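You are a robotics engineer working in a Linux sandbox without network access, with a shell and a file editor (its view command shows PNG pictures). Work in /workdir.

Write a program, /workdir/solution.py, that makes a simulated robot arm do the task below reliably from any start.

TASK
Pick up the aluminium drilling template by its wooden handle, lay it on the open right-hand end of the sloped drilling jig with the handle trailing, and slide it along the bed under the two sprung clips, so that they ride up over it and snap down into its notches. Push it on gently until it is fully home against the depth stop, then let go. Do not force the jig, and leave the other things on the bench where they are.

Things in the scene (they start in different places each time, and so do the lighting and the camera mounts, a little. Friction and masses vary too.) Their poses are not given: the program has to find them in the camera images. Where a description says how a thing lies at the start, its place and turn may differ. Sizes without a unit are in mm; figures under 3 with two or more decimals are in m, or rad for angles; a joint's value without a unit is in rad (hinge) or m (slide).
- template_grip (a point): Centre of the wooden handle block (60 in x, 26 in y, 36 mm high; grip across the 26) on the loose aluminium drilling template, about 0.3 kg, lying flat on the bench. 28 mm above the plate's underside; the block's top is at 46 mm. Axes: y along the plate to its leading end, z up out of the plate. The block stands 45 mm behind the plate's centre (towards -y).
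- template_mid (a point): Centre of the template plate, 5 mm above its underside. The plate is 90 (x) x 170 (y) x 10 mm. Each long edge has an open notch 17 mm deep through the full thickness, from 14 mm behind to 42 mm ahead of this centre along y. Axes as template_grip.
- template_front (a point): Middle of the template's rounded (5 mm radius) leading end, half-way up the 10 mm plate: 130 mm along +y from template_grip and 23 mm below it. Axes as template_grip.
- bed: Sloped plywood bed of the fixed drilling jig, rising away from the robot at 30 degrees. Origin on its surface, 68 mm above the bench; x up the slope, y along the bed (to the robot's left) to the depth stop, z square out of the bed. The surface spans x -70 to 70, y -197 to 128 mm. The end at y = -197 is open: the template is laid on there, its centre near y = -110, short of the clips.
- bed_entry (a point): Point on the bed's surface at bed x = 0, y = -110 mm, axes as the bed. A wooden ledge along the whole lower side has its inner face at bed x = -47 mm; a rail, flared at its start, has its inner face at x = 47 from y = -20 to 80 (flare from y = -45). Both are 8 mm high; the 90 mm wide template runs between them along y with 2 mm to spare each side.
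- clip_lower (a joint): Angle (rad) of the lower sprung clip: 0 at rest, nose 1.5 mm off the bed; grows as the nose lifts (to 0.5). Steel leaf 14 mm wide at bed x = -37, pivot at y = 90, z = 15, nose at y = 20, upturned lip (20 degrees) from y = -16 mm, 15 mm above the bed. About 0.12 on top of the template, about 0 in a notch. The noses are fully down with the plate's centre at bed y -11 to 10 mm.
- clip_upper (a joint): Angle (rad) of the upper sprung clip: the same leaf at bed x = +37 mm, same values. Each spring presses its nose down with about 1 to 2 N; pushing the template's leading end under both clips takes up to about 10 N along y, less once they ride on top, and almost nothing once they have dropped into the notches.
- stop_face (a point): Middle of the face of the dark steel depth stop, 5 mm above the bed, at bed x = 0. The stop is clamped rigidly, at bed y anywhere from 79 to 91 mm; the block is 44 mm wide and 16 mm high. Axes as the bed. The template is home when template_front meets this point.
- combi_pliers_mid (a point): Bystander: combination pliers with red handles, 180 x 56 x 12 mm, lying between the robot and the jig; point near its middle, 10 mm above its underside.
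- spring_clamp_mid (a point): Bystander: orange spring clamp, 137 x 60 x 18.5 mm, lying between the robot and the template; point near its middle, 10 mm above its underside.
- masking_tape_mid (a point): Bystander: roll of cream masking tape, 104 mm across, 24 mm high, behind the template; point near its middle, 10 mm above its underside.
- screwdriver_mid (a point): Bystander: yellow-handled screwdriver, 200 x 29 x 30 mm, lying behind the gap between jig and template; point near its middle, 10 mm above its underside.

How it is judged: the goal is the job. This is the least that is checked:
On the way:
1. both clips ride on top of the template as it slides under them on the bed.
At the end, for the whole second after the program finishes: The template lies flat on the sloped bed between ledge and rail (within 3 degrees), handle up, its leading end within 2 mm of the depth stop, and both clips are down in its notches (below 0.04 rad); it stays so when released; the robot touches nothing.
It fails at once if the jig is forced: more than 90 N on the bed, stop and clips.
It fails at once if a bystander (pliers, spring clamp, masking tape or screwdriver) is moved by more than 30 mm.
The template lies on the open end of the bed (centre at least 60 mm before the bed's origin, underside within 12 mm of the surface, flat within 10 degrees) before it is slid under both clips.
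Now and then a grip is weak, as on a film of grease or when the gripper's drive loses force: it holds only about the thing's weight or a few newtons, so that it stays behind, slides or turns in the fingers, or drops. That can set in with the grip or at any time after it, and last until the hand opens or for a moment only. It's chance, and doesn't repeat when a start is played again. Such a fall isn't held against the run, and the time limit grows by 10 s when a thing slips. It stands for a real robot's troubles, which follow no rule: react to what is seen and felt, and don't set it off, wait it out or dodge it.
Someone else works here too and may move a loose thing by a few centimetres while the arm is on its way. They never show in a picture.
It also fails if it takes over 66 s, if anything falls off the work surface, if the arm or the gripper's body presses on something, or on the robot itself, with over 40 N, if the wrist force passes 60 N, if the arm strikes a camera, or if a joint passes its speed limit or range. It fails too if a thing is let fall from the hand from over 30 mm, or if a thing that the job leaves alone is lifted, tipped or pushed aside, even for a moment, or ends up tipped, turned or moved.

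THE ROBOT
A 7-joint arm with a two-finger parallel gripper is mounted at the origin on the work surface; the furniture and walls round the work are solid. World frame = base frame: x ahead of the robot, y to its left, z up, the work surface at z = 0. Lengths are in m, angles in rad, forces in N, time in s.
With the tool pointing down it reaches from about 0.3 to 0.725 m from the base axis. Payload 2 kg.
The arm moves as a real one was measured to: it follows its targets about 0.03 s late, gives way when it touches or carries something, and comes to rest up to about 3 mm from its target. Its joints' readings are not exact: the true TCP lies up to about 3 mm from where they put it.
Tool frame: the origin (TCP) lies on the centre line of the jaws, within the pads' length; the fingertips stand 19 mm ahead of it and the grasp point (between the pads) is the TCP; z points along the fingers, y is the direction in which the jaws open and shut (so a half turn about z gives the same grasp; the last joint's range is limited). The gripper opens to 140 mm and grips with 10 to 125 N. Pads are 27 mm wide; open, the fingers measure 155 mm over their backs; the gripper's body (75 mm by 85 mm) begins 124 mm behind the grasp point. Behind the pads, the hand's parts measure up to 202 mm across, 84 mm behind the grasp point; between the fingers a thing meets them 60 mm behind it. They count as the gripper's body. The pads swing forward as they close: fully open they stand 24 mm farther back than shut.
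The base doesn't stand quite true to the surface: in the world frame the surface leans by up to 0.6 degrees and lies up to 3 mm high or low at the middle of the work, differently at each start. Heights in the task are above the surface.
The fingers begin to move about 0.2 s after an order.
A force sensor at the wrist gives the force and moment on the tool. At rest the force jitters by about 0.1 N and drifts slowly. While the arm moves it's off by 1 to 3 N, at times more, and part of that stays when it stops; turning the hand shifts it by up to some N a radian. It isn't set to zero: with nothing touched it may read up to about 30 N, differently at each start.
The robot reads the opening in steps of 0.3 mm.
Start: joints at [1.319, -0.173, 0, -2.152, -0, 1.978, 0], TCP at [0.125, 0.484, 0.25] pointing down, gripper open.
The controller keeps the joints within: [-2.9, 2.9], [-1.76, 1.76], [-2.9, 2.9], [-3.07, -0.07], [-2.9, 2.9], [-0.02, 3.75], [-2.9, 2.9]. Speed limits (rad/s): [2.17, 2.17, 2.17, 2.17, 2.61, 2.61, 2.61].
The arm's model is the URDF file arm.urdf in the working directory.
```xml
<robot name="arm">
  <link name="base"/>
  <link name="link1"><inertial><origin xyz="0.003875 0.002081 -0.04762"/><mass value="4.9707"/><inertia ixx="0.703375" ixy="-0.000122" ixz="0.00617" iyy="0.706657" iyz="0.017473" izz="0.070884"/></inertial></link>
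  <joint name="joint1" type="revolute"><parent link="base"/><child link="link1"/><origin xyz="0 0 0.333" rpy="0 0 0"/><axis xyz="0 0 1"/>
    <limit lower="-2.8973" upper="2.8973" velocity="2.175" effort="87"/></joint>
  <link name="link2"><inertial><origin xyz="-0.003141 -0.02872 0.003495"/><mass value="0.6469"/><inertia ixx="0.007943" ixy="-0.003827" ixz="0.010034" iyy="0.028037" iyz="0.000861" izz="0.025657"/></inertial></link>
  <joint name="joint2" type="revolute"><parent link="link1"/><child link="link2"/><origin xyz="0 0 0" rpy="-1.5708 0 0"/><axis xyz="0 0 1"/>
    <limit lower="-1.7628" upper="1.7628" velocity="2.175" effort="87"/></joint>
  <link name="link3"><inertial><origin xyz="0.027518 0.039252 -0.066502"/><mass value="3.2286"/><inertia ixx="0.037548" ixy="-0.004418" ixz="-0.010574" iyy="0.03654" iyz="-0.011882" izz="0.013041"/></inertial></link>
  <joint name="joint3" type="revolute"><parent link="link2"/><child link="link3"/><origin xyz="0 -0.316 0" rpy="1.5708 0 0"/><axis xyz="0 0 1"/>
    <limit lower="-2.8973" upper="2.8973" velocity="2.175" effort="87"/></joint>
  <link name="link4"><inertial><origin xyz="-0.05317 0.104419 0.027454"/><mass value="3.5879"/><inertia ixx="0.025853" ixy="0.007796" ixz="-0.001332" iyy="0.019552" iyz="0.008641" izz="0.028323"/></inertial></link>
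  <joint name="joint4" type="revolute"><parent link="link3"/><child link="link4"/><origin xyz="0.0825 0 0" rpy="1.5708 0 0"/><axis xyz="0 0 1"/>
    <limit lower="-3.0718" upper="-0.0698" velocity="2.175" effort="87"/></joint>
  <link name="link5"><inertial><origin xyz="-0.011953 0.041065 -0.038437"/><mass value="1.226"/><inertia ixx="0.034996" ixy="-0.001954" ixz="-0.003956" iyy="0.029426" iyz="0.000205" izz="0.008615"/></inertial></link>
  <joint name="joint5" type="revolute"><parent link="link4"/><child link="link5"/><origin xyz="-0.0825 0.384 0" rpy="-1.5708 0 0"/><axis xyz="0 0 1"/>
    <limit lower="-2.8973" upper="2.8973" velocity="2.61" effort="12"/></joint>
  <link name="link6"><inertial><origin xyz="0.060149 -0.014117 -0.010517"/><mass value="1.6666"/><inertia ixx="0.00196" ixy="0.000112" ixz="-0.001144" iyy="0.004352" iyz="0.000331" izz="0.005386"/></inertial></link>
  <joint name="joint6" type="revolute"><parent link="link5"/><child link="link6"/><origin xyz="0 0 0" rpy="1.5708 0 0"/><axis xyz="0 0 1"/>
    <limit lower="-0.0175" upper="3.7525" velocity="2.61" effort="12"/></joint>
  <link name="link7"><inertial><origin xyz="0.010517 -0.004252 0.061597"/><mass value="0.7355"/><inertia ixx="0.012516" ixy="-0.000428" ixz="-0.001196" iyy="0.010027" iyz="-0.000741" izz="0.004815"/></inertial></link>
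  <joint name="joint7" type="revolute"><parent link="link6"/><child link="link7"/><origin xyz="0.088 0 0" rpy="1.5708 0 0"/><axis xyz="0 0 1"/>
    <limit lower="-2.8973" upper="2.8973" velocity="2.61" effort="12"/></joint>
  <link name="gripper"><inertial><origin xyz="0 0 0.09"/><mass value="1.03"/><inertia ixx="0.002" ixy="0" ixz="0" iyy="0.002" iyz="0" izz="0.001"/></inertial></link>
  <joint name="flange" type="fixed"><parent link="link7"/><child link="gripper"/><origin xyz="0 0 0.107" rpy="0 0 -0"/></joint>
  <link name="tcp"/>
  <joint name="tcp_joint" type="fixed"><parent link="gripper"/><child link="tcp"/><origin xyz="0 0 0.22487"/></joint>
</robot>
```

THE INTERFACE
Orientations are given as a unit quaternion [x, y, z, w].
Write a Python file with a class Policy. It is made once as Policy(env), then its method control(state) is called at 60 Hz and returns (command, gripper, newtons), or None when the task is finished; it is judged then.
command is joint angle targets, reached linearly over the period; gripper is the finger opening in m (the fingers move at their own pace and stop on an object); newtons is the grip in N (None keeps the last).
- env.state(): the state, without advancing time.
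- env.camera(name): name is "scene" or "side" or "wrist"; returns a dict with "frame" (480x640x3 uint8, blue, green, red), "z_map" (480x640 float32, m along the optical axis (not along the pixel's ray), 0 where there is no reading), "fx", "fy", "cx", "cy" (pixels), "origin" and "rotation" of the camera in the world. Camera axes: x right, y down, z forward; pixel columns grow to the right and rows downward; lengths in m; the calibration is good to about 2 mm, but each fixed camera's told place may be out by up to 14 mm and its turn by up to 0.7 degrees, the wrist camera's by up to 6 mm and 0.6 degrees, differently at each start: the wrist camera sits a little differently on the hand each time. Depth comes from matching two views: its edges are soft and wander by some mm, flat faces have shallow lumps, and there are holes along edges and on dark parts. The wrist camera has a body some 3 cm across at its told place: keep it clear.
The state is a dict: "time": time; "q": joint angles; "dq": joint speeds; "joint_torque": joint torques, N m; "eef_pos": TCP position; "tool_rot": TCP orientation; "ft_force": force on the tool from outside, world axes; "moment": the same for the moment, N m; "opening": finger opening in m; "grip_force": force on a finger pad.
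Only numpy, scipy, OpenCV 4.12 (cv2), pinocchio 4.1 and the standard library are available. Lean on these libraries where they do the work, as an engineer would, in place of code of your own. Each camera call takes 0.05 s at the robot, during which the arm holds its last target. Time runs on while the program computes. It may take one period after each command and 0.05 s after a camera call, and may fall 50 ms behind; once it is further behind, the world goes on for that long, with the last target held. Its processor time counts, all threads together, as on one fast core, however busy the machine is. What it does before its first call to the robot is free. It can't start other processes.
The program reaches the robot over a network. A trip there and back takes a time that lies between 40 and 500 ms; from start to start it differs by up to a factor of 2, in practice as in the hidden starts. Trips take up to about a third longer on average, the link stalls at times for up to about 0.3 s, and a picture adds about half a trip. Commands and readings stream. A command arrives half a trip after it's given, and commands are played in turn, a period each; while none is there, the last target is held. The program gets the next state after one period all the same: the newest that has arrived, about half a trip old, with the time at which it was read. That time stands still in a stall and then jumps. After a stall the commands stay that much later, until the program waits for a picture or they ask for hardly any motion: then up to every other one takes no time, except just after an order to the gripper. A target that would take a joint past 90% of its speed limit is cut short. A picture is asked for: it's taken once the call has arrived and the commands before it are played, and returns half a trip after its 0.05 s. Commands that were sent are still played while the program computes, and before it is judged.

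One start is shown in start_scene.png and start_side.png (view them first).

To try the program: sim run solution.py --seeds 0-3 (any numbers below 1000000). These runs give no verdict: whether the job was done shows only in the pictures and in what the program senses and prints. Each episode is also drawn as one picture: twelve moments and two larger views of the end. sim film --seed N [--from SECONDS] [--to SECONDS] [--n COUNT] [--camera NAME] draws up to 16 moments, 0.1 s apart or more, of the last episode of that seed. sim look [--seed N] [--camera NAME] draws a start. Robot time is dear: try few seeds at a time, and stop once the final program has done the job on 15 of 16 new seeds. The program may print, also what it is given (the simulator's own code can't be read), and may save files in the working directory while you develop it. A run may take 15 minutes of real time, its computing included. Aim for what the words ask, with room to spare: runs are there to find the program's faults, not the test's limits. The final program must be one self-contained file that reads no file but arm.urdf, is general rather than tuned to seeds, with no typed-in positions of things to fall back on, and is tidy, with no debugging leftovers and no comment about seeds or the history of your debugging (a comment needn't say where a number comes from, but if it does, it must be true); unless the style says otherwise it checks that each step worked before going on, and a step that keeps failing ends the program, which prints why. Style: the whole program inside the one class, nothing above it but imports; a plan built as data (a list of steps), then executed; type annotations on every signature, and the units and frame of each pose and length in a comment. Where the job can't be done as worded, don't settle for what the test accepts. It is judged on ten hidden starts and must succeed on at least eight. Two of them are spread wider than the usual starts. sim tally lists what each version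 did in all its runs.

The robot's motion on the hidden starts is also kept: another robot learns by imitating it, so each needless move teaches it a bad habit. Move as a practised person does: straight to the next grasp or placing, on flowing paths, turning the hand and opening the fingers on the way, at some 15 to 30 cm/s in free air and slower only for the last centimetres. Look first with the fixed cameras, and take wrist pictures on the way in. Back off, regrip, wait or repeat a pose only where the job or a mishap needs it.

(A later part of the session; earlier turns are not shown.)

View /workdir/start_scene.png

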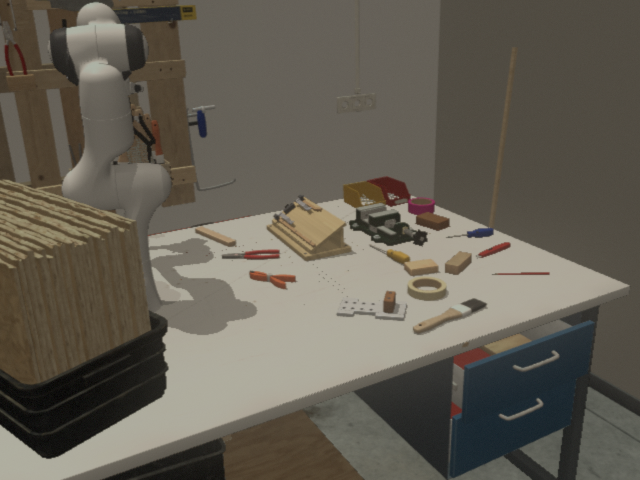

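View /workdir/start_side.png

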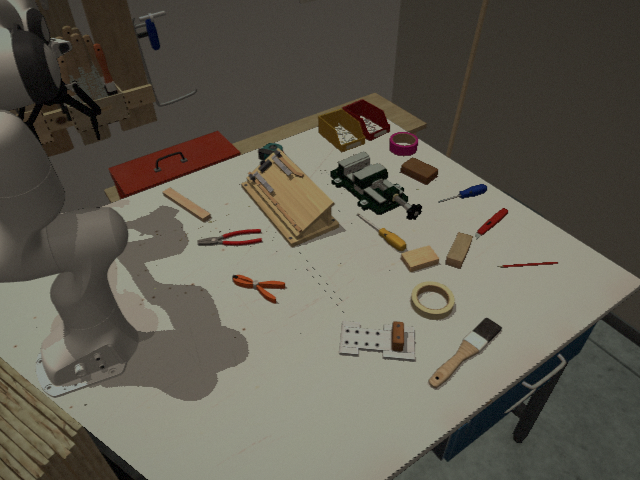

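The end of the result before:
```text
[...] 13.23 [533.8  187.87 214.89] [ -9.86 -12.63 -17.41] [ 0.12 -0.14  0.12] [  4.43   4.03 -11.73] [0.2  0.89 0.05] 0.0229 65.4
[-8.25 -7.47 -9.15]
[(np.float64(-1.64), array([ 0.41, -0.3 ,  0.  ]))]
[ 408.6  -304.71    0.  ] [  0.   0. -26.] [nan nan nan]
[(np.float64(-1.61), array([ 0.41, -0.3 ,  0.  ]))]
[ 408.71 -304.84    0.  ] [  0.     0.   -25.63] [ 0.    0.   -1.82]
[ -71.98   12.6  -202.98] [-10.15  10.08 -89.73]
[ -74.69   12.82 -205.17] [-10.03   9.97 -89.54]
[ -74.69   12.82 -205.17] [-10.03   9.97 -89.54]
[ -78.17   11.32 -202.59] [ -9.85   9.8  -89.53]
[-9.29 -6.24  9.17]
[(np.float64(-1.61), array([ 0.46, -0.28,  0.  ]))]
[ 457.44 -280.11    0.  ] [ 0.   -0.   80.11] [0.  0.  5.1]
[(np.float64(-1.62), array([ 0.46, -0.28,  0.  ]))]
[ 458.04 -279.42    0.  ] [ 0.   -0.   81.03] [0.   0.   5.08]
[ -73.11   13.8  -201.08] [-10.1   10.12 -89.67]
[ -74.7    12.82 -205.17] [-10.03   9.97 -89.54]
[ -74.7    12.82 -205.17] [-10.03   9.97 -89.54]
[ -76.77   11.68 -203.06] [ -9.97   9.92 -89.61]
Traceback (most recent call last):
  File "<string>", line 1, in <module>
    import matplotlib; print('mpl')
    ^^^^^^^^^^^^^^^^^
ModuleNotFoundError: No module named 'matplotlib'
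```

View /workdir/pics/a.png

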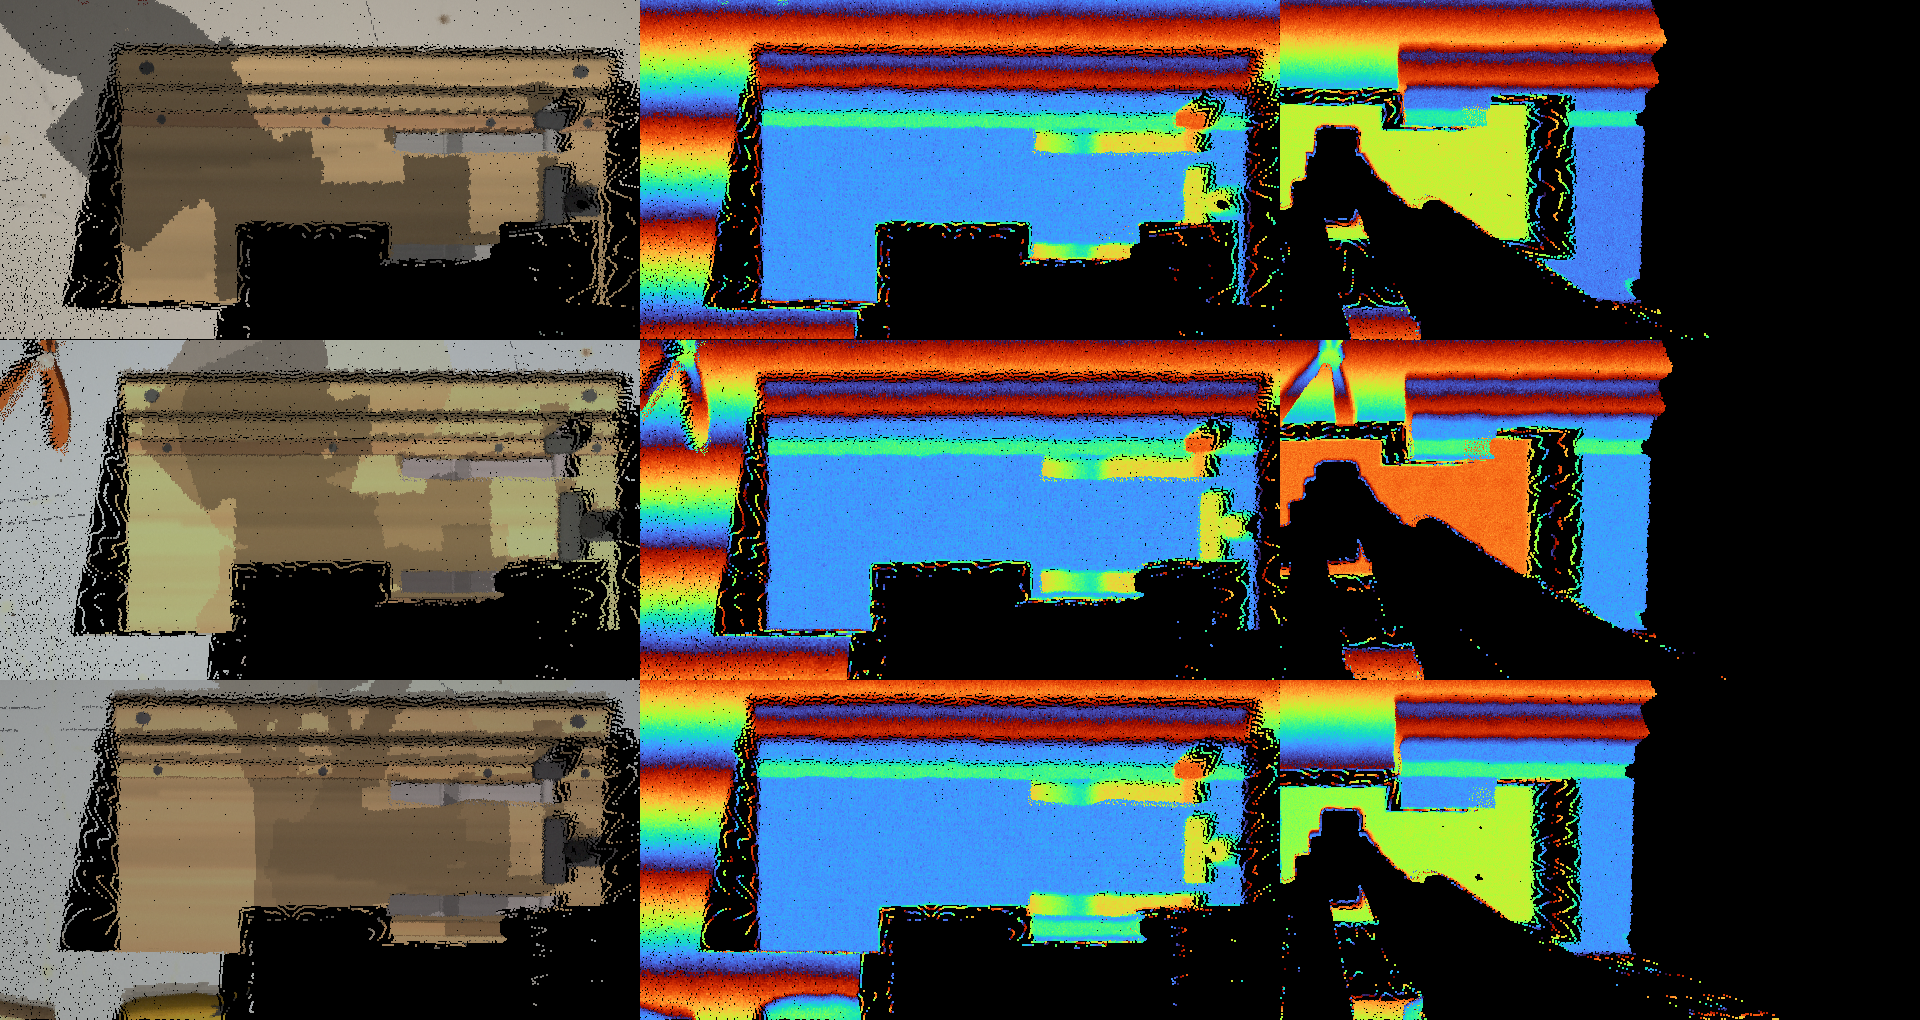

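```bash
cd /workdir; cat > solution.py <<'E'
from collections import deque
from itertools import product
from typing import Any, Callable, Iterator, NamedTuple, Optional, Sequence

import cv2
import numpy as np
import pinocchio as pin
from scipy.interpolate import BPoly, CubicSpline
from scipy.optimize import least_squares
from scipy.spatial import KDTree
from scipy.spatial.transform import Rotation
from scipy.special import expit


class Policy:
    """Lays the drilling template on the sloped jig and slides it home under the clips.

    Lengths are in m, angles in rad, forces in N and times in s. Frames:
      world     the robot's base: x ahead, y left, z up.
      tool      at the TCP: z along the fingers, y along the jaws' travel.
      template  middle of the plate's underside: y to the leading end, z up out of the plate.
      bed       on the bed's surface: x up the slope, y to the depth stop, z out of the bed.
    Steps and motions are generators that yield once per control period.
    """

    class Mishap(Exception):
        """A step did not have the effect it should have had."""

    class Lost(Mishap):
        """The template has left the fingers."""

    class Step(NamedTuple):
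        name: str
        action: Callable[[], Iterator[None]]
        then: Optional[str]  # the step that follows success; None ends the job
        otherwise: str       # the step that follows a mishap

    class View(NamedTuple):
        depth: np.ndarray   # per pixel, m along the optical axis; 0 without a reading
        points: np.ndarray  # per pixel, m, world; NaN without a reading
        camera: pin.SE3     # m, world
        focal: np.ndarray   # pixels
        centre: np.ndarray  # pixels

    # Top faces, main face first: (height, rectangles as x from, x to, y from, y to).
    TEMPLATE_FACES = (  # m, template
        (0.010, np.array([[-0.045, 0.045, -0.085, -0.014], [-0.028, 0.028, -0.085, 0.085],
                          [-0.045, 0.045, 0.042, 0.085]])),
        (0.046, np.array([[-0.030, 0.030, -0.058, -0.032]])))
    BED_FACES = (  # m, bed: the surface and the ledge
        (0.000, np.array([[-0.070, 0.070, -0.197, 0.128]])),
        (0.008, np.array([[-0.057, -0.047, -0.197, 0.128]])))
    HANDLE_TOP = np.array([0.0, -0.045, 0.046])   # m, template
    GRIP_POINT = np.array([0.0, -0.045, 0.038])   # m, template; fingertips clear the plate
    BED_HEIGHT = 0.068                            # m, bed's origin above the bench
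    BED_SLOPE = np.radians(30)                    # rad
    HOVER = np.array([0.025, -0.170, 0.050])      # m, bed: template where the ledge is in view
    ENTRY = np.array([0.003, -0.123, 0.005])      # m, bed: template just before it touches
    HOME_RANGE = (-0.010, 0.012)                  # m, bed y of the template where the stop can be
    UP = np.array([0.0, 0.0, 1.0])

    PERIOD = 1 / 60            # s
    FREE_SPEED = 0.29          # m/s
    JOINT_SPEED = 1.6          # rad/s
    SLIDE_SPEED = 0.06         # m/s
    TOUCH_SPEED = 0.012        # m/s
    LOOK_HEIGHT = 0.085        # m, world z above the grasp, for the wrist picture
    JAWS_WIDE = 0.13           # m, out of the camera's way
    JAWS_OPEN = 0.08           # m, round the handle
    JAWS_EASED = 0.05          # m, just clear of the handle
    GRIP_FORCE = 60.0          # N
    BED_FORCE = 4.0            # N, pressing the template on the bed
    HOME_FORCE = 9.0           # N, pressing it on the stop
    BUMP_FORCE = 22.0          # N, more than any intended contact
    MAX_MISHAPS = 4            # per step

    def __init__(self, env: Any) -> None:
        cv2.setNumThreads(1)
        self.env = env
        self.model = pin.buildModelFromUrdf("arm.urdf")
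        self.data = self.model.createData()
        self.tcp = self.model.getFrameId("tcp")
        self.state: dict = {}
        self.recent: deque = deque(maxlen=8)      # the latest states
        self.target = np.zeros(7)                 # rad, joint command
        self.stride = np.zeros(7)                 # rad, its change over the last period
        self.jaws = self.JAWS_WIDE                # m, finger command
        self.force_zero = np.zeros(3)             # N, world
        self.delay = 0.0                          # s, from a command to feeling its effect
        self.mount = pin.SE3.Identity()           # m, wrist camera in the tool frame
        self.template = pin.SE3.Identity()        # m, world, as last seen
        self.bed = pin.SE3.Identity()             # m, world
        self.grip = pin.SE3.Identity()            # m, tool in the template frame
        self.obstacles: Optional[KDTree] = None   # m, world
        self.execution = self.execute(self.plan())

    def control(self, state: dict) -> Optional[tuple[np.ndarray, float, float]]:
        if not self.state:
            self.target, self.jaws = np.array(state["q"]), state["opening"]
        self.state = state
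        self.recent.append(state)
        before = self.target
        try:
            next(self.execution)
        except StopIteration:
            return None
        self.stride = self.target - before
        return self.target, self.jaws, self.GRIP_FORCE

    # ------------------------------------------------------------------ plan

    def plan(self) -> list[Step]:
        return [
            self.Step("survey", self.survey, then="reach", otherwise="survey"),
            self.Step("reach", self.reach, then="descend", otherwise="search"),
            self.Step("descend", self.descend, then="close", otherwise="search"),
            self.Step("close", self.close, then="carry", otherwise="ease"),
            self.Step("carry", self.carry, then="sight", otherwise="carry"),
            self.Step("sight", self.sight, then="lay", otherwise="sight"),
            self.Step("lay", self.lay, then="slide", otherwise="carry"),
            self.Step("slide", self.slide, then="release", otherwise="ease"),
            self.Step("release", self.release, then="inspect", otherwise="release"),
            self.Step("inspect", self.inspect, then=None, otherwise="reach"),
            # Reached only after a mishap; a lost template always leads to the search.
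            self.Step("ease", self.ease, then="close", otherwise="search"),
            self.Step("search", self.search, then="descend", otherwise="relocate"),
            self.Step("relocate", self.relocate, then="reach", otherwise="search"),
        ]

    def execute(self, plan: list[Step]) -> Iterator[None]:
        steps = {step.name: step for step in plan}
        mishaps = dict.fromkeys(steps, 0)
        name = plan[0].name
        while name is not None:
            step = steps[name]
            try:
                yield from step.action()
                name = step.then
            except self.Mishap as mishap:
                print(f"{self.state['time']:.1f} s, {name}: {mishap}")
                mishaps[name] += 1
                if mishaps[name] >= self.MAX_MISHAPS:
                    print(f"Giving up: '{name}' failed {mishaps[name]} times ({mishap}).")
                    return
                name = "search" if isinstance(mishap, self.Lost) else step.otherwise
        print("Done: the template is home and released.")

    # ----------------------------------------------------------------- steps

    def survey(self) -> Iterator[None]:
        """Note the wrist camera's mount and the link's delay; find jig and template roughly."""
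        asked = self.state["time"]
        self.mount = self.tool_pose().inverse() * self.camera_pose(self.env.camera("wrist"))
        self.delay = max(self.env.state()["time"] - asked, 0.12)
        for camera in ("side", "scene"):
            points = self.levelled(self.look(camera).points)  # m, world
            bed, template = self.spot_bed(points), self.spot_template(points)  # m, world
            if bed is not None and template is not None:
                self.bed, self.template = bed, template
                things = points[(points[..., 2] > 0.012) & (points[..., 2] < 0.14)][::3]
                apart = self.outline(self.local(template, things), self.TEMPLATE_FACES[0][1])
                self.obstacles = KDTree(things[apart > 0.012])
                yield
                return
        raise self.Mishap("the fixed cameras do not show both jig and template")

    def reach(self) -> Iterator[None]:
        """Come in above the handle and see exactly where it lies now."""
        goal, joints = self.choose_grip(self.UP * self.LOOK_HEIGHT)  # m, world
        start = self.forward(self.target).translation                # m, world
        bend = goal.translation.copy()                               # m, world
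        bend[2] = max(start[2], bend[2])
        swing = (start + bend) / 2                                   # m, world: round the base
        swing[:2] *= max(1.0, min(np.hypot(*start[:2]), 0.48) / np.hypot(*swing[:2]))
        self.jaws = self.JAWS_OPEN
        yield from self.move(goal, [swing, bend], joints)
        self.template = self.find_template(self.look("wrist"), self.template)

    def descend(self) -> Iterator[None]:
        """Bring the open fingers down round the handle."""
        goal, joints = self.choose_grip(np.zeros(3))                    # m, world
        above = goal.translation + 0.06 * self.template.rotation[:, 2]  # m, world
        self.jaws = self.JAWS_OPEN
        yield from self.zero_force()
        yield from self.move(goal, [above, above], joints, turning=(0.0, 0.7), arrival=0.04,
                             check=self.check_clear)

    def close(self) -> Iterator[None]:
        """Shut the fingers until they hold the handle firmly."""
        self.jaws = 0.0
        for _ in range(self.periods(1.2 + self.delay)):
            yield
            self.check_held()
            if all(self.is_firm(state) for state in list(self.recent)[-3:]):
                return
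        raise self.Mishap("the grip is not firm")

    def carry(self) -> Iterator[None]:
        """Swing the template to just above the open end, unless it already lies on the bed."""
        if self.is_on_bed(self.held_pose()):
            return
        goal = self.bed * self.pose(self.HOVER) * self.grip  # m, world
        joints = self.inverse(goal, self.posture(goal))
        start = self.forward(self.target).translation        # m, world
        rim = self.grid(self.TEMPLATE_FACES[0][1], 0.0, 0.028).reshape(-1, 3)  # m, template
        arcs = []
        for rise, fall, turn_from in ((0.09, 0.0, 0.1), (0.14, 0.02, 0.15), (0.20, 0.05, 0.25)):
            via = [start + rise * self.UP, goal.translation + fall * self.UP]  # m, world
            route = self.route(goal, via, joints, (turn_from, 1.0))
            swept = np.array([self.placed(tool * self.grip.inverse(), rim) for tool, _ in route])
            gaps = self.obstacles.query(swept, distance_upper_bound=0.03)[0].min(axis=1)  # m
            crowding = np.maximum(0.03 - gaps, 0.0).sum()
            arcs.append((crowding + 0.1 * rise, turn_from, via))
        _, turn_from, via = min(arcs)
        yield from self.move(goal, via, joints, turning=(turn_from, 1.0), check=self.check_carried)

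    def sight(self) -> Iterator[None]:
        """Measure the held template and the bed in one picture, so camera errors cancel."""
        yield
        self.check_held()
        view = self.look("wrist")
        tool = view.camera * self.mount.inverse()  # m, world
        self.template = self.find_template(view, tool * self.grip.inverse())
        self.grip = self.template.inverse() * tool
        self.bed = self.find_bed(view)
        if np.linalg.norm(self.grip.translation - self.GRIP_POINT) > 0.04:
            raise self.Lost("the handle is not between the pads")

    def lay(self) -> Iterator[None]:
        """Lower the template beside the ledge until the bed is felt."""
        if self.is_on_bed(self.template):
            return
        yield from self.zero_force()
        aim = self.ENTRY.copy()                                                # m, bed
        above = self.bed * self.pose(aim + [0.002, 0.0, 0.025]) * self.grip    # m, world
        yield from self.move(self.bed * self.pose(aim) * self.grip, [above.translation],
                             arrival=0.03, check=self.check_carried)
        while self.bed_force()[2] < self.BED_FORCE - 1.0 and aim[2] > -0.006:
            yield from self.nudge(aim, self.TOUCH_SPEED * np.array([-0.4, 0.5, -1.0]))
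        if not self.is_on_bed(self.held_pose()):
            raise self.Mishap("the template did not come to lie on the bed")

    def slide(self) -> Iterator[None]:
        """Push along the bed, yielding to bed, ledge and rail, until the stop holds the template."""
        aim = self.commanded_place()  # m, bed
        give = 0.00012 / self.delay   # m/s per N
        speed = 0.0                   # m/s, bed y
        while True:
            place = self.bed.actInv(self.held_pose().translation)  # m, bed
            force = self.bed_force()                               # N, bed
            if not any(self.is_firm(state) for state in self.recent):
                raise self.Mishap("the grip has gone weak")
            if place[1] > self.HOME_RANGE[0] and -force[1] > self.HOME_FORCE and self.is_still():
                return
            if place[1] > self.HOME_RANGE[1] or aim[1] > place[1] + 0.05:
                raise self.Mishap("the depth stop was not felt")
            remaining = self.HOME_RANGE[0] - place[1] - speed * self.delay  # m, bed y
            speed = min(speed + 0.2 * self.PERIOD, self.SLIDE_SPEED,
                        self.TOUCH_SPEED + 3.0 * max(remaining, 0.0))
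            across = give * force[0] - 1.5 * (place[0] + 0.001)  # m/s, bed x
            rising = give * (force[2] - self.BED_FORCE)          # m/s, bed z
            yield from self.nudge(aim, np.array([across, speed, rising]))

    def release(self) -> Iterator[None]:
        """Let go, and lift the hand to where the camera sees both clips."""
        yield from self.ease()
        away = self.bed.rotation @ np.array([0.06, 0.0, 0.08])  # m, world
        start = self.forward(self.target)                       # m, world
        yield from self.move(self.pose(away) * start,
                             [start.translation + 0.04 * self.bed.rotation[:, 2]])

    def inspect(self) -> Iterator[None]:
        """See that the template lies at the stop with the clips down."""
        yield
        view = self.look("wrist")
        self.template = self.find_template(view, self.template)
        self.bed = self.find_bed(view)
        if not self.is_on_bed(self.template):
            raise self.Mishap("the template does not lie flat between ledge and rail")
        # Just under the stop's top, the stop is the first thing met ahead of the plate.
        ahead = self.grid(np.array([[-0.018, 0.018, 0.075, 0.097]]), 0.016, 0.0005)  # m, template
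        low = self.probe(view, self.template, ahead)[..., 2] < 0.013
        gap = np.median(low.sum(axis=1)) * 0.0005 - 0.010  # m, template y
        if gap > 0.003:
            raise self.Mishap(f"the template is {gap * 1000:.0f} mm short of the stop")
        for x in (-0.037, 0.037):  # m, bed
            nose = self.grid(np.array([[x - 0.003, x + 0.003, 0.016, 0.024]]), 0.005, 0.001)
            heights = self.probe(view, self.bed, nose)[..., 2]  # m, bed z
            if np.mean((heights > 0.009) & (heights < 0.03)) > 0.5:
                raise self.Mishap("a clip has not dropped into its notch")

    def ease(self) -> Iterator[None]:
        """Take the load off the fingers and open them just clear of the handle."""
        self.template = self.held_pose()
        self.jaws = self.JAWS_EASED
        slack = 0.5 * (self.state["q"] - self.target)  # rad
        for period in range(self.periods(1.5 + self.delay)):
            if period < 12:
                self.target = self.target + slack / 12
            elif self.state["opening"] > self.JAWS_EASED - 0.01:
                return
            yield
        raise self.Mishap("the fingers do not open")

    def search(self) -> Iterator[None]:
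        """Look down from higher up on where the template was last."""
        self.jaws = self.JAWS_WIDE
        for share in np.linspace(1.0, 0.5, 10):
            self.target = self.target + share * self.stride
            yield
        x, y, _ = self.template.translation  # m, world
        self.template = self.pose((x, y, 0.0), self.UP * self.heading(self.template))
        goal, joints = self.choose_grip(self.template.rotation @ np.array([0.05, 0.03, 0.18]))
        start = self.forward(self.target).translation  # m, world
        yield from self.move(goal, [np.append(start[:2], goal.translation[2])], joints,
                             turning=(0.25, 1.0))
        self.template = self.find_template(self.look("wrist"), self.template)

    def relocate(self) -> Iterator[None]:
        """Ask the fixed cameras where the template has got to."""
        for camera in ("side", "scene"):
            template = self.spot_template(self.levelled(self.look(camera).points))  # m, world
            yield
            if template is not None:
                self.template = template
                return
        raise self.Mishap("no camera shows the template lying handle up")

    # --------------------------------------------------------------- feeling

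    def tool_pose(self) -> pin.SE3:
        """The tool as the joints read (m, world)."""
        return pin.SE3(Rotation.from_quat(self.state["tool_rot"]).as_matrix(),
                       np.array(self.state["eef_pos"]))

    def held_pose(self) -> pin.SE3:
        """The template in the fingers (m, world)."""
        return self.tool_pose() * self.grip.inverse()

    def commanded_place(self) -> np.ndarray:
        """Where the joint command puts the held template (m, bed)."""
        return self.bed.actInv((self.forward(self.target) * self.grip.inverse()).translation)

    def zero_force(self) -> Iterator[None]:
        yield
        self.force_zero = np.array(self.state["ft_force"])

    def bed_force(self) -> np.ndarray:
        """The contact force on the tool (N, bed axes)."""
        force = np.mean([state["ft_force"] for state in list(self.recent)[-3:]], axis=0)
        return (force - self.force_zero) @ self.bed.rotation

    def is_firm(self, state: dict) -> bool:
        return state["grip_force"] > 0.5 * self.GRIP_FORCE and state["opening"] < 0.03

    def is_still(self) -> bool:
        """Whether the tool has all but stopped advancing along the bed."""
        first, last = self.recent[0], self.recent[-1]
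        advance = (last["eef_pos"] - first["eef_pos"]) @ self.bed.rotation[:, 1]  # m, bed y
        return advance < 0.5 * self.TOUCH_SPEED * (last["time"] - first["time"])

    def is_on_bed(self, template: pin.SE3) -> bool:
        """Whether a template pose (m, world) lies flat on the bed, alongside the ledge."""
        lying = self.bed.inverse() * template  # m, bed
        x, y, z = lying.translation
        turn = np.abs(pin.log3(lying.rotation))
        return abs(x) < 0.008 and -0.16 < y < 0.02 and abs(z) < 0.0045 and turn.max() < 0.06

    def check_clear(self) -> None:
        force = np.linalg.norm(self.bed_force())
        if force > self.BUMP_FORCE:
            self.stride = (self.state["q"] - self.target) / 6
            raise self.Mishap(f"something is in the way ({force:.0f} N)")

    def check_held(self) -> None:
        if self.state["opening"] < 0.015:
            self.template = self.held_pose()
            raise self.Lost("the fingers are empty")

    def check_carried(self) -> None:
        self.check_held()
        self.check_clear()

    # ---------------------------------------------------------------- motion

    def choose_grip(self, offset: np.ndarray) -> tuple[pin.SE3, np.ndarray]:
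        """Settle on a grip that the arm can both take and bring to the jig.

        Returns the tool pose (m, world) and joints at offset (m, world) from it. The hand leans
        about the jaws' axis, because square to the bed the wrist would be nearly singular.
        Where the last joint runs out, the elbow swings or the hand twists a little.
        """
        for twist, lean, elbow in product((0.0, 0.1, -0.1, 0.2, -0.2), (0.26, 0.35, 0.12),
                                          (0.0, 0.7, -0.7)):
            grip = self.pose(self.GRIP_POINT, (0, lean, 0)) * self.pose(turn=(np.pi, 0, 0))
            twisted = pin.SE3(pin.exp3(self.UP * twist) @ grip.rotation, grip.translation)
            grasp = self.template * twisted                    # m, world
            goal = self.pose(offset) * grasp                   # m, world
            hover = self.bed * self.pose(self.HOVER) * grip    # m, world
            seeds = [self.posture(grasp, elbow)]
            if np.linalg.norm(self.state["eef_pos"] - grasp.translation) < 0.15:
                seeds.insert(0, self.target)
            margin = 0.12 if offset.any() else 0.04
            for seed in seeds:
                try:
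                    joints = self.inverse(goal, self.inverse(grasp, seed, margin), margin)
                    self.inverse(hover, self.posture(hover), 0.05)
                except self.Mishap:
                    continue
                self.grip = grip
                return goal, joints
        raise self.Mishap("the handle is out of the arm's reach")

    def route(self, goal: pin.SE3, via: Sequence[np.ndarray], joints: np.ndarray,
              turning: tuple[float, float]) -> list[tuple[pin.SE3, np.ndarray]]:
        """Tool poses with joint guesses on the Bezier curve over via to goal (all m, world).

        The hand turns during the share `turning` of the curve, the way round its joints allow.
        """
        start, change = self.forward(self.target), joints - self.target
        headings = np.unwrap([self.heading(self.forward(self.target + share * change))
                              for share in np.linspace(0, 1, 8)])
        spin = self.UP * (headings[-1] - headings[0])
        tilt = pin.log3(pin.exp3(-spin) @ goal.rotation @ start.rotation.T)
        shares = np.linspace(0, 1, 36)
        curve = BPoly(np.array([start.translation, *via, goal.translation])[:, None], [0, 1])
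        turned = np.sin(np.interp(shares, turning, (0, np.pi / 2))) ** 2
        return [(pin.SE3(pin.exp3(spin * part) @ pin.exp3(tilt * part) @ start.rotation, point),
                 self.target + change * np.repeat([share, part], [4, 3]))
                for share, part, point in zip(shares, turned, curve(shares))]

    def move(self, goal: pin.SE3, via: Sequence[np.ndarray], joints: Optional[np.ndarray] = None,
             turning: tuple[float, float] = (0.0, 1.0), arrival: float = FREE_SPEED,
             check: Optional[Callable[[], None]] = None) -> Iterator[None]:
        """Follow the route to goal (m, world) in one stroke, slowing to arrival (m/s) near it."""
        if joints is None:
            joints = self.inverse(goal, self.target)
        route = self.route(goal, via, joints, turning)
        path = np.array([self.inverse(tool, guess) for tool, guess in route])
        hops = np.linalg.norm(np.diff([tool.translation for tool, _ in route], axis=0), axis=1)
        speeds = np.minimum(self.FREE_SPEED, arrival + 3.0 * (hops.sum() - hops.cumsum()))
        spans = np.maximum(hops / speeds, np.abs(np.diff(path, axis=0)).max(axis=1)
                           / self.JOINT_SPEED)
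        times = np.append(0.0, np.cumsum(spans + 1e-4))
        pace = np.convolve(np.ones(self.periods(times[-1])), np.hanning(24)[1:-1])
        for target in CubicSpline(times, path)(times[-1] * pace.cumsum() / pace.sum()):
            self.target = target
            yield
            if check is not None:
                check()

    def nudge(self, aim: np.ndarray, velocity: np.ndarray) -> Iterator[None]:
        """Advance aim, the held template's place (m, bed), for a period; wait if the link stalls."""
        if self.recent[-1]["time"] > self.recent[-5]["time"]:
            aim += velocity * self.PERIOD
        self.target = self.inverse(self.bed * self.pose(aim) * self.grip, self.target)
        yield
        self.check_carried()

    def periods(self, seconds: float) -> int:
        return int(np.ceil(seconds / self.PERIOD))

    # ------------------------------------------------------------ kinematics

    def forward(self, joints: np.ndarray) -> pin.SE3:
        """The tool pose (m, world)."""
        pin.framesForwardKinematics(self.model, self.data, joints)
        return self.data.oMf[self.tcp].copy()

    def inverse(self, tool: pin.SE3, seed: np.ndarray, margin: float = 0.02) -> np.ndarray:
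        """Joints near seed, and margin (rad) within their limits, for a tool pose (m, world)."""
        low, high = self.model.lowerPositionLimit + margin, self.model.upperPositionLimit - margin
        joints = np.clip(seed, low, high)
        for _ in range(20):
            now = self.forward(joints)
            error = np.append(tool.translation - now.translation,
                              pin.log3(tool.rotation @ now.rotation.T))
            if error @ error < 1e-10:
                return joints
            jacobian = pin.computeFrameJacobian(self.model, self.data, joints, self.tcp,
                                                pin.LOCAL_WORLD_ALIGNED)
            for _ in range(3):
                step = jacobian.T @ np.linalg.solve(jacobian @ jacobian.T + 1e-5 * np.eye(6), error)
                blocked = ((joints <= low) & (step < 0)) | ((joints >= high) & (step > 0))
                if not blocked.any():
                    break
                jacobian = jacobian * ~blocked
            joints = np.clip(joints + step / max(1.0, np.abs(step).max() / 0.4), low, high)
        raise self.Mishap("a pose is out of the arm's reach")

    def posture(self, tool: pin.SE3, elbow: float = 0.0) -> np.ndarray:
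        """A rough elbow-up guess at the joints for a downward tool pose (m, world)."""
        bearing = np.arctan2(tool.translation[1], tool.translation[0])
        wrist = (bearing - self.heading(tool) + np.pi) % (2 * np.pi) - np.pi
        return np.array([bearing - elbow, 0.1, elbow, -2.3, 0.0, 2.4, wrist])

    # -------------------------------------------------------------- geometry

    @staticmethod
    def pose(place: Sequence[float] = (0, 0, 0), turn: Sequence[float] = (0, 0, 0)) -> pin.SE3:
        """A pose from a place (m) and a rotation vector (rad) in the parent frame."""
        return pin.SE3(pin.exp3(np.array(turn, float)), np.array(place, float))

    @staticmethod
    def heading(pose: pin.SE3) -> float:
        """The turn (rad) about world z of a world pose's x axis."""
        return np.arctan2(pose.rotation[1, 0], pose.rotation[0, 0])

    @staticmethod
    def local(pose: pin.SE3, points: np.ndarray) -> np.ndarray:
        """World points (m) in the pose's frame."""
        return (points - pose.translation) @ pose.rotation

    @staticmethod
    def placed(pose: pin.SE3, points: np.ndarray) -> np.ndarray:
        """Points (m) of the pose's frame in the world."""
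        return points @ pose.rotation.T + pose.translation

    @staticmethod
    def outline(points: np.ndarray, rectangles: np.ndarray) -> np.ndarray:
        """How far (m) points lie outside the rectangles of the same frame; negative inside."""
        x, y = points[..., 0], points[..., 1]
        return np.min([np.maximum(np.maximum(x0 - x, x - x1), np.maximum(y0 - y, y - y1))
                       for x0, x1, y0, y1 in rectangles], axis=0)

    @staticmethod
    def grid(rectangles: np.ndarray, height: float, pitch: float, border: float = 0.0) -> np.ndarray:
        """Points at one height over the rectangles' bounds and a border (all m, their frame)."""
        low, high = rectangles.min(axis=0) - border, rectangles.max(axis=0) + border
        x, y = np.mgrid[low[0]:high[1]:pitch, low[2]:high[3]:pitch]
        return np.dstack([x, y, np.full_like(x, height)])

    # --------------------------------------------------- seeing: all cameras

    @staticmethod
    def camera_pose(picture: dict) -> pin.SE3:
        """The camera's told pose (m, world)."""
        return pin.SE3(Rotation.from_quat(picture["rotation"]).as_matrix(),
                       np.array(picture["origin"]))

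    def look(self, name: str) -> View:
        picture = self.env.camera(name)
        camera = self.camera_pose(picture)  # m, world
        focal = np.array([picture["fx"], picture["fy"]])
        centre = np.array([picture["cx"], picture["cy"]])
        depth = cv2.medianBlur(picture["z_map"], 3)
        z = np.where(depth > 0, depth, np.nan)  # m, camera
        row, column = np.ogrid[:z.shape[0], :z.shape[1]]
        points = np.dstack([(column - centre[0]) / focal[0] * z, (row - centre[1]) / focal[1] * z, z])
        return self.View(depth, cv2.transform(points, camera.homogeneous[:3]), camera, focal, centre)

    @staticmethod
    def blobs(points: np.ndarray, mask: np.ndarray, fewest: int, most: int) -> Iterator[np.ndarray]:
        """The points of each connected part of the mask with a fitting number of pixels."""
        _, labels, stats, _ = cv2.connectedComponentsWithStats(mask.astype(np.uint8), connectivity=4)
        for label, (left, top, width, height, area) in enumerate(stats):
            if label > 0 and fewest <= area <= most:
                box = np.s_[top:top + height, left:left + width]
                yield points[box][labels[box] == label]

    # ------------------------------------------------- seeing: fixed cameras

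    @staticmethod
    def levelled(points: np.ndarray) -> np.ndarray:
        """The points within the arm's reach (m, world), with z measured from the bench."""
        near = (np.hypot(points[..., 0], points[..., 1]) < 0.88) & (points[..., 0] > 0.0)
        bench = points[near & (np.abs(points[..., 2]) < 0.05)][::25]
        terms = np.column_stack([bench[:, :2], np.ones(len(bench))])
        keep = np.ones(len(bench), bool)
        for tolerance in (0.02, 0.01, 0.006, 0.004, 0.004):  # m
            plane = np.linalg.lstsq(terms[keep], bench[keep, 2], rcond=None)[0]
            keep = np.abs(terms @ plane - bench[:, 2]) < tolerance
        result = np.where(near[..., None], points, np.nan)
        result[..., 2] -= points[..., 0] * plane[0] + points[..., 1] * plane[1] + plane[2]
        return result

    def spot_bed(self, points: np.ndarray) -> Optional[pin.SE3]:
        """The largest plane with the bed's slope among levelled points, as a pose (m, world)."""
        best, most = None, 300
        for blob in self.blobs(points, (points[..., 2] > 0.04) & (points[..., 2] < 0.11), 500, 30000):
            for heading in np.arange(-1.0, 1.0, 0.02):
                slope = (self.pose(self.UP * self.BED_HEIGHT, self.UP * heading)
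                         * self.pose(turn=(0, -self.BED_SLOPE, 0)))  # m, world
                seen = self.local(slope, blob)                       # m, slope
                level = np.median(seen[::4, 2])                      # m, slope z
                along = seen[np.abs(seen[:, 2] - level) < 0.003, 1]  # m, slope y
                if len(along) > most and np.ptp(along) > 0.18:
                    origin = (-level / np.tan(self.BED_SLOPE), np.percentile(along, 1) + 0.195, level)
                    best, most = slope * self.pose(origin), len(along)
        return best

    def spot_template(self, points: np.ndarray) -> Optional[pin.SE3]:
        """The handle-sized block with a plate round it among levelled points, as a pose (m, world)."""
        def lying(guess: Sequence[float]) -> pin.SE3:
            """The pose (m, world) for the handle's x and y (m, world) and the heading (rad)."""
            return (self.pose((guess[0], guess[1], 0.0), self.UP * guess[2])
                    * self.pose((0.0, -self.HANDLE_TOP[1], 0.0)))

        def misfit(guess: Sequence[float], around: np.ndarray) -> np.ndarray:
            """Softly capped height errors of the points around (m, world)."""
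            seen, relief, below = self.local(lying(guess), around), 0.0, 0.0  # m, template
            for height, rectangles in self.TEMPLATE_FACES:
                relief = relief + (height - below) * expit(-self.outline(seen, rectangles) / 0.002)
                below = height
            return np.tanh((seen[:, 2] - relief) / 0.008)

        heights = points[..., 2]             # m, above the bench
        low = points[heights < 0.06]         # m, world
        best, most = None, 0.05
        for blob in self.blobs(points, (heights > 0.032) & (heights < 0.1), 25, 2000):
            x, y, z = blob[blob[:, 2] >= np.median(blob[:, 2])].mean(axis=0)  # m, world
            if np.ptp(blob, axis=0).max() > 0.1 or abs(z - self.HANDLE_TOP[2]) > 0.009:
                continue
            around = low[np.hypot(low[:, 0] - x, low[:, 1] - y) < 0.15]  # m, world
            around = around[::len(around) // 1500 + 1]
            headings = np.arange(0.0, 2 * np.pi, 0.25)
            costs = [np.mean(misfit((x, y, heading), around) ** 2) for heading in headings]
            fit = least_squares(misfit, (x, y, headings[np.argmin(costs)]), args=(around,),
                                x_scale=(0.003, 0.003, 0.04), max_nfev=10)
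            gain = np.mean(np.tanh(around[:, 2] / 0.008) ** 2) - np.mean(fit.fun ** 2)
            if gain > most:
                best, most = lying(fit.x), gain
        return best

    # -------------------------------------------------- seeing: wrist camera

    def find_template(self, view: View, expected: pin.SE3) -> pin.SE3:
        """The template (m, world): near the expected pose, or else under any handle in view."""
        for guess in self.template_guesses(view, expected):
            pose = self.align(view, guess, self.TEMPLATE_FACES)
            if pose is not None and self.agreement(view, pose, self.TEMPLATE_FACES, 0.003) > 0.9:
                return pose
        raise self.Mishap("the wrist camera does not show the template")

    def find_bed(self, view: View) -> pin.SE3:
        """The bed (m, world), refined from its last estimate."""
        for shift in (0.0, 0.012, -0.012, 0.024, -0.024):  # m, bed x
            pose = self.align(view, self.bed * self.pose((shift, 0, 0)), self.BED_FACES)
            if pose is not None and self.agreement(view, pose, self.BED_FACES, 0.003) > 0.85:
                return pose
        raise self.Mishap("the wrist camera does not show the bed and its ledge")

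    def template_guesses(self, view: View, expected: pin.SE3) -> Iterator[pin.SE3]:
        """The expected pose, then poses under flat patches the size of the handle (m, world)."""
        yield expected
        bending = cv2.Laplacian(cv2.GaussianBlur(view.depth, (0, 0), 2.5), cv2.CV_32F)
        flat = cv2.erode(((np.abs(bending) < 0.0002) & (view.depth > 0)).astype(np.uint8), None)
        for patch in self.blobs(view.points, flat, 150, 9000):
            middle = patch.mean(axis=0)  # m, world
            spread, axes = np.linalg.eigh(np.cov(patch.T))
            _, width, length = np.sqrt(12 * np.abs(spread))  # m
            if not (0.006 < width < 0.03 and 0.025 < length < 0.068):
                continue
            normal = axes[:, 0] * np.sign(axes[:, 0] @ (view.camera.translation - middle))
            for across in (axes[:, 2], -axes[:, 2]):
                top = pin.SE3(np.column_stack([across, np.cross(normal, across), normal]), middle)
                guess = top * self.pose(-self.HANDLE_TOP)
                if self.agreement(view, guess, self.TEMPLATE_FACES, 0.012) > 0.4:
                    yield guess

    def probe(self, view: View, pose: pin.SE3, points: np.ndarray) -> np.ndarray:
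        """What the camera sees on its rays through the points (both m, in the pose's frame)."""
        rays = self.local(view.camera, self.placed(pose, points))  # m, camera
        pixels = np.rint(rays[..., :2] / rays[..., 2:] * view.focal + view.centre).astype(int)
        inside = np.clip(pixels, 0, np.array(view.depth.shape[::-1]) - 1)
        seen = self.local(pose, view.points[inside[..., 1], inside[..., 0]])
        seen[(inside != pixels).any(axis=-1)] = np.nan
        return seen

    def face_points(self, view: View, pose: pin.SE3, face: tuple) -> np.ndarray:
        """What is seen where the inside of a face should be (m, pose's frame, z from the face)."""
        height, rectangles = face
        points = self.grid(rectangles, height, 0.0035)
        return self.probe(view, pose, points[self.outline(points, rectangles) < -0.002]) \
            - self.UP * height

    def agreement(self, view: View, pose: pin.SE3, faces: tuple, tolerance: float) -> float:
        """The share of the unhidden part that is seen within tolerance (m), for the worst face."""
        shares = []
        for face in faces:
            error = self.face_points(view, pose, face)[:, 2]  # m
            shares.append(np.sum(np.abs(error) < tolerance)
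                          / max(np.sum(error < tolerance), 0.12 * len(error)))
        return min(shares)

    def align(self, view: View, pose: pin.SE3, faces: tuple) -> Optional[pin.SE3]:
        """Refine a pose (m, world): level it on the main face, then match the faces' edges."""
        def misfit(change: np.ndarray, edges: list[np.ndarray]) -> np.ndarray:
            """Edge errors (m) after a shift (m), a turn (rad) and a swelling of the outlines (m)."""
            moved = self.pose((change[0], change[1], 0.0), self.UP * change[2])
            return np.concatenate([self.outline(self.local(moved, points), rectangles) - change[3]
                                   for points, (_, rectangles) in zip(edges, faces)])

        for reach, pitch in ((0.025, 0.002), (0.01, 0.002), (0.005, 0.001)):  # m
            pose = self.level_on(view, pose, faces[0], reach)
            if pose is None:
                return None
            edges = [self.edge_points(view, pose, face, reach, pitch) for face in faces]
            if len(edges[0]) < 20:
                return None
            bounds = np.array([0.05, 0.05, 0.5, 0.0015])
            change = least_squares(misfit, np.zeros(4), args=(edges,), bounds=(-bounds, bounds),
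                                   loss="cauchy", f_scale=reach / 4, x_scale=(1, 1, 15, 1),
                                   ftol=1e-3, max_nfev=15).x
            pose = pose * self.pose((change[0], change[1], 0.0), self.UP * change[2])
        return pose

    def level_on(self, view: View, pose: pin.SE3, face: tuple, reach: float) -> Optional[pin.SE3]:
        """Tilt and lift a pose (m, world) onto the plane seen within reach (m) of its face."""
        seen = self.face_points(view, pose, face)  # m, from the face
        seen = seen[np.abs(seen[:, 2]) < reach]
        if len(seen) < 100:
            return None
        terms = np.column_stack([seen[:, :2], np.ones(len(seen))])
        error = np.abs(seen[:, 2] - np.median(seen[:, 2]))  # m
        for tolerance in (0.004, 0.003, 0.002, 0.0015, 0.0012):  # m
            keep = error <= max(tolerance, np.percentile(error, 25))
            plane = np.linalg.lstsq(terms[keep], seen[keep, 2], rcond=None)[0]
            error = np.abs(terms @ plane - seen[:, 2])
        return (pose * self.pose(self.UP * (face[0] + plane[2]), (plane[1], -plane[0], 0.0))
                * self.pose(-self.UP * face[0]))

    def edge_points(self, view: View, pose: pin.SE3, face: tuple, reach: float,
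                    pitch: float) -> np.ndarray:
        """Where the surface drops away from a face, within reach of its outline (m, pose's frame)."""
        height, rectangles = face
        points = self.grid(rectangles, height, pitch, reach)
        above = self.probe(view, pose, points)[..., 2] - height  # m
        on = cv2.morphologyEx((np.abs(above) < 0.004).astype(np.uint8), cv2.MORPH_OPEN, None)
        off = (above <= -0.004).astype(np.uint8)
        edge = points[(cv2.dilate(on, None) & cv2.dilate(off, None)) > 0]
        return edge[np.abs(self.outline(edge, rectangles)) < reach]
E
cat > dev/t2.py <<'E'
import sys,glob,time;sys.path.insert(0,'.')
from u import *
from solution import *
np.set_printoptions(precision=2,suppress=True,linewidth=200)
class Env:
    def camera(s,n):return s.c
e=Env();p=Policy(e)
def V(c):e.c=c;return p.look('')
def S(T):return None if T is None else (T.translation*1e3,np.degrees(pin.rpy.matrixToRpy(T.rotation)))
if __name__=='__main__':
  for i in range(8):
    d=pickle.load(open(f'data/s{i}.pkl','rb'))
    for n in('side','scene'):
        t=time.process_time();P=p.levelled(V(d[n]).points);print(i,n,S(p.spot_template(P)),S(p.spot_bed(P)),round(time.process_time()-t,2))
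  for f in sorted(glob.glob('data/r_*')):
    pics,log=pickle.load(open(f,'rb'));P=p.levelled(V(pics[0][1]).points);T=p.spot_template(P);B=p.spot_bed(P);print(f)
    p.state=pics[2][2];M=p.tool_pose().inverse()*V(pics[2][1]).camera
    for k in(1,2,3):
        v=V(pics[k][1])
        for X in(T,T*p.pose((.03,.03,0)),T*p.pose((.3,0,0))):
            t=time.process_time()
            try:print(k,S(p.find_template(v,X)),round(time.process_time()-t,3))
            except p.Mishap as m:print(k,m)
    G=p.pose(p.GRIP_POINT,(0,.26,0))*p.pose(turn=(np.pi,0,0))
    for k in(4,5,7,8,9):
        v=V(pics[k][1]);X=v.camera*M.inverse()*G.inverse();p.bed=B;t=time.process_time()
        try:print(k,S(X.inverse()*p.find_template(v,X)),end=' ');print(S(p.find_bed(v)),round(time.process_time()-t,3))
        except p.Mishap as m:print(k,m)
E
OMP_NUM_THREADS=1 python3 dev/t2.py
```

```text
0 side (array([ 555.48, -207.7 ,    0.  ]), array([ 0.  , -0.  , 59.56])) (array([550.53, 278.99,  68.  ]), array([  0.  , -30.  , -10.31])) 0.07
0 scene (array([ 564.41, -224.69,    0.  ]), array([ 0.  , -0.  , 61.57])) (array([559.75, 268.29,  68.  ]), array([  0.  , -30.  , -10.31])) 0.05
1 side (array([ 469.3 , -195.45,    0.  ]), array([  0.  ,  -0.  , 171.18])) (array([499.44, 336.62,  68.  ]), array([ -0.  , -30.  ,  11.46])) 0.05
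1 scene (array([ 473.26, -190.37,    0.  ]), array([  0.  ,  -0.  , 174.54])) (array([497.12, 349.94,  68.  ]), array([  0.  , -30.  ,  10.31])) 0.04
2 side (array([ 512.56, -164.17,    0.  ]), array([ 0.  , -0.  , 82.41])) (array([575.25, 190.92,  68.  ]), array([  0.  , -30.  ,  -8.02])) 0.05
2 scene None (array([557.61, 190.83,  68.  ]), array([  0.  , -30.  ,  -4.58])) 0.04
3 side (array([ 407.2, -348.9,    0. ]), array([  0.  ,  -0.  , 115.82])) (array([579.78, 137.89,  68.  ]), array([ -0.  , -30.  ,   3.44])) 0.05
3 scene (array([ 401.18, -341.04,    0.  ]), array([  0.,  -0., 117.])) (array([561.8 , 151.07,  68.  ]), array([  0.  , -30.  ,   6.88])) 0.04
4 side (array([ 407.  , -309.82,    0.  ]), array([  0.  ,   0.  , -25.06])) (array([531.85, 187.34,  68.  ]), array([  0.  , -30.  ,  -9.17])) 0.06
4 scene (array([ 402.51, -302.85,    0.  ]), array([  0.  ,   0.  , -25.43])) (array([521.17, 197.5 ,  68.  ]), array([  0.  , -30.  ,  -8.02])) 0.04
5 side (array([ 530.35, -369.22,    0.  ]), array([  0.  ,  -0.  , 116.49])) (array([517.01, 178.34,  68.  ]), array([  0.  , -30.  ,  -3.44])) 0.05
5 scene None (array([516.47, 178.96,  68.  ]), array([  0.  , -30.  ,  -4.58])) 0.04
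6 side (array([ 473.46, -271.92,    0.  ]), array([ 0.  , -0.  , 79.04])) (array([600.27,  76.05,  68.  ]), array([  0.  , -30.  ,  -2.29])) 0.05
6 scene (array([ 462.15, -269.52,    0.  ]), array([ 0.  , -0.  , 79.03])) (array([583.79,  79.48,  68.  ]), array([  0., -30.,   0.])) 0.04
7 side (array([ 492.24, -352.45,    0.  ]), array([   0.  ,    0.  , -155.11])) (array([579.52, 232.64,  68.  ]), array([  0.  , -30.  ,  -4.58])) 0.05
7 scene (array([ 493.32, -364.74,    0.  ]), array([   0.  ,    0.  , -154.75])) (array([585.22, 218.26,  68.  ]), array([  0.  , -30.  ,  -5.73])) 0.03
data/r_0.9700.pkl
1 (array([ 559.28, -211.5 ,    2.25]), array([ 0.1 , -0.29, 59.9 ])) 0.024
1 (array([ 559.26, -211.5 ,    2.24]), array([ 0.08, -0.27, 59.93])) 0.046
1 (array([ 559.26, -211.5 ,    2.24]), array([ 0.08, -0.27, 59.93])) 0.047
2 (array([ 559.36, -211.25,    2.21]), array([ 0.07, -0.22, 59.71])) 0.021
2 (array([ 559.35, -211.26,    2.2 ]), array([ 0.07, -0.22, 59.73])) 0.049
2 (array([ 559.35, -211.26,    2.2 ]), array([ 0.07, -0.22, 59.73])) 0.043
3 (array([ 557.13, -211.01,    2.05]), array([ 0.  , -0.34, 60.09])) 0.019
3 (array([ 557.26, -211.03,    2.05]), array([-0.01, -0.37, 60.13])) 0.078
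3 (array([ 557.26, -211.03,    2.05]), array([-0.01, -0.37, 60.13])) 0.075
4 (array([-2.62,  1.87, -4.2 ]), array([-0.31,  0.49,  0.15])) (array([560.58, 272.45,  70.81]), array([ -0.38, -29.64, -10.94])) 0.043
5 (array([-2.45,  1.79, -4.22]), array([-0.33,  0.55,  0.17])) (array([562.3 , 281.08,  71.21]), array([ -0.34, -29.69, -11.05])) 0.045
7 (array([-2.58,  1.75, -4.22]), array([-0.31,  0.55,  0.15])) (array([561.28, 274.1 ,  71.71]), array([ -0.24, -29.69, -11.29])) 0.045
8 (array([-2.48,  2.06, -4.21]), array([-0.32,  0.52,  0.12])) (array([560.98, 273.63,  71.63]), array([ -0.29, -29.7 , -11.13])) 0.046
9 (array([-2.65,  2.12, -4.25]), array([-0.32,  0.52,  0.06])) (array([561.34, 272.33,  73.32]), array([ -0.41, -29.66, -10.9 ])) 0.05
data/r_1.0044.pkl
1 (array([ 408.07, -305.18,   -2.02]), array([ -0.19,   0.46, -25.82])) 0.018
1 (array([ 407.99, -305.09,   -2.01]), array([ -0.19,   0.45, -25.72])) 0.038
1 (array([ 407.99, -305.09,   -2.01]), array([ -0.19,   0.45, -25.72])) 0.036
2 (array([ 408.13, -305.12,   -2.03]), array([ -0.17,   0.48, -25.68])) 0.018
2 (array([ 408.17, -305.17,   -2.03]), array([ -0.18,   0.47, -25.73])) 0.042
2 (array([ 408.17, -305.17,   -2.03]), array([ -0.18,   0.47, -25.73])) 0.041
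3 (array([ 408.54, -304.  ,   -1.55]), array([ -0.2 ,   0.44, -25.75])) 0.017
3 (array([ 408.58, -303.96,   -1.54]), array([ -0.22,   0.41, -25.8 ])) 0.025
3 (array([ 408.58, -303.96,   -1.54]), array([ -0.22,   0.41, -25.8 ])) 0.022
4 (array([-1.33,  0.91, -2.05]), array([-0.33,  0.64,  0.45])) (array([537.91, 188.81,  61.43]), array([ -0.63, -29.46,  -8.91])) 0.043
5 (array([-1.13,  0.99, -2.05]), array([-0.33,  0.61,  0.27])) (array([538.38, 189.56,  61.74]), array([ -0.47, -29.48,  -9.16])) 0.04
7 (array([-1.24,  0.89, -2.02]), array([-0.29,  0.63,  0.4 ])) (array([538.55, 188.81,  61.91]), array([ -0.43, -29.46,  -9.3 ])) 0.043
8 (array([-1.18,  0.84, -2.04]), array([-0.35,  0.58,  0.29])) (array([538.62, 188.88,  62.01]), array([ -0.38, -29.48,  -9.33])) 0.041
9 (array([-1.07,  1.16, -2.07]), array([-0.32,  0.57,  0.18])) (array([539.05, 187.5 ,  62.13]), array([ -0.43, -29.52,  -9.25])) 0.043
data/r_1.0072.pkl
1 (array([ 458.46, -280.08,    5.71]), array([ 0.59, -0.19, 80.32])) 0.022
1 (array([ 458.45, -280.11,    5.72]), array([ 0.6 , -0.2 , 80.39])) 0.044
1 (array([ 458.45, -280.11,    5.72]), array([ 0.6 , -0.2 , 80.39])) 0.041
2 (array([ 458.58, -279.92,    5.72]), array([ 0.6 , -0.24, 80.31])) 0.019
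2 (array([ 458.56, -279.79,    5.71]), array([ 0.59, -0.25, 80.21])) 0.04
2 (array([ 458.56, -279.79,    5.71]), array([ 0.59, -0.25, 80.21])) 0.038
3 (array([ 454.99, -280.  ,    5.83]), array([ 0.56, -0.25, 80.23])) 0.019
3 (array([ 455.08, -279.99,    5.82]), array([ 0.56, -0.23, 80.13])) 0.02
3 (array([ 455.02, -280.01,    5.83]), array([ 0.56, -0.24, 80.14])) 0.026
4 (array([-0.75,  3.1 ,  4.97]), array([ 0.51, -0.02, -0.04])) (array([589.1 ,  69.45,  72.21]), array([ -0.09, -29.44,  -2.79])) 0.044
5 (array([-0.66,  3.15,  4.98]), array([ 0.49, -0.05,  0.04])) (array([589.21,  70.34,  72.32]), array([ -0.1 , -29.4 ,  -2.81])) 0.041
7 (array([-0.83,  3.11,  4.93]), array([ 0.5 , -0.06,  0.21])) (array([589.39,  70.57,  72.39]), array([ -0.14, -29.43,  -2.84])) 0.042
8 (array([-0.61,  3.01,  5.  ]), array([ 0.51, -0.1 ,  0.04])) (array([589.38,  70.69,  72.39]), array([ -0.13, -29.44,  -2.85])) 0.044
9 (array([-0.85,  3.21,  4.93]), array([ 0.49, -0.07,  0.24])) (array([590.08,  70.  ,  73.1 ]), array([ -0.06, -29.45,  -2.93])) 0.047
```

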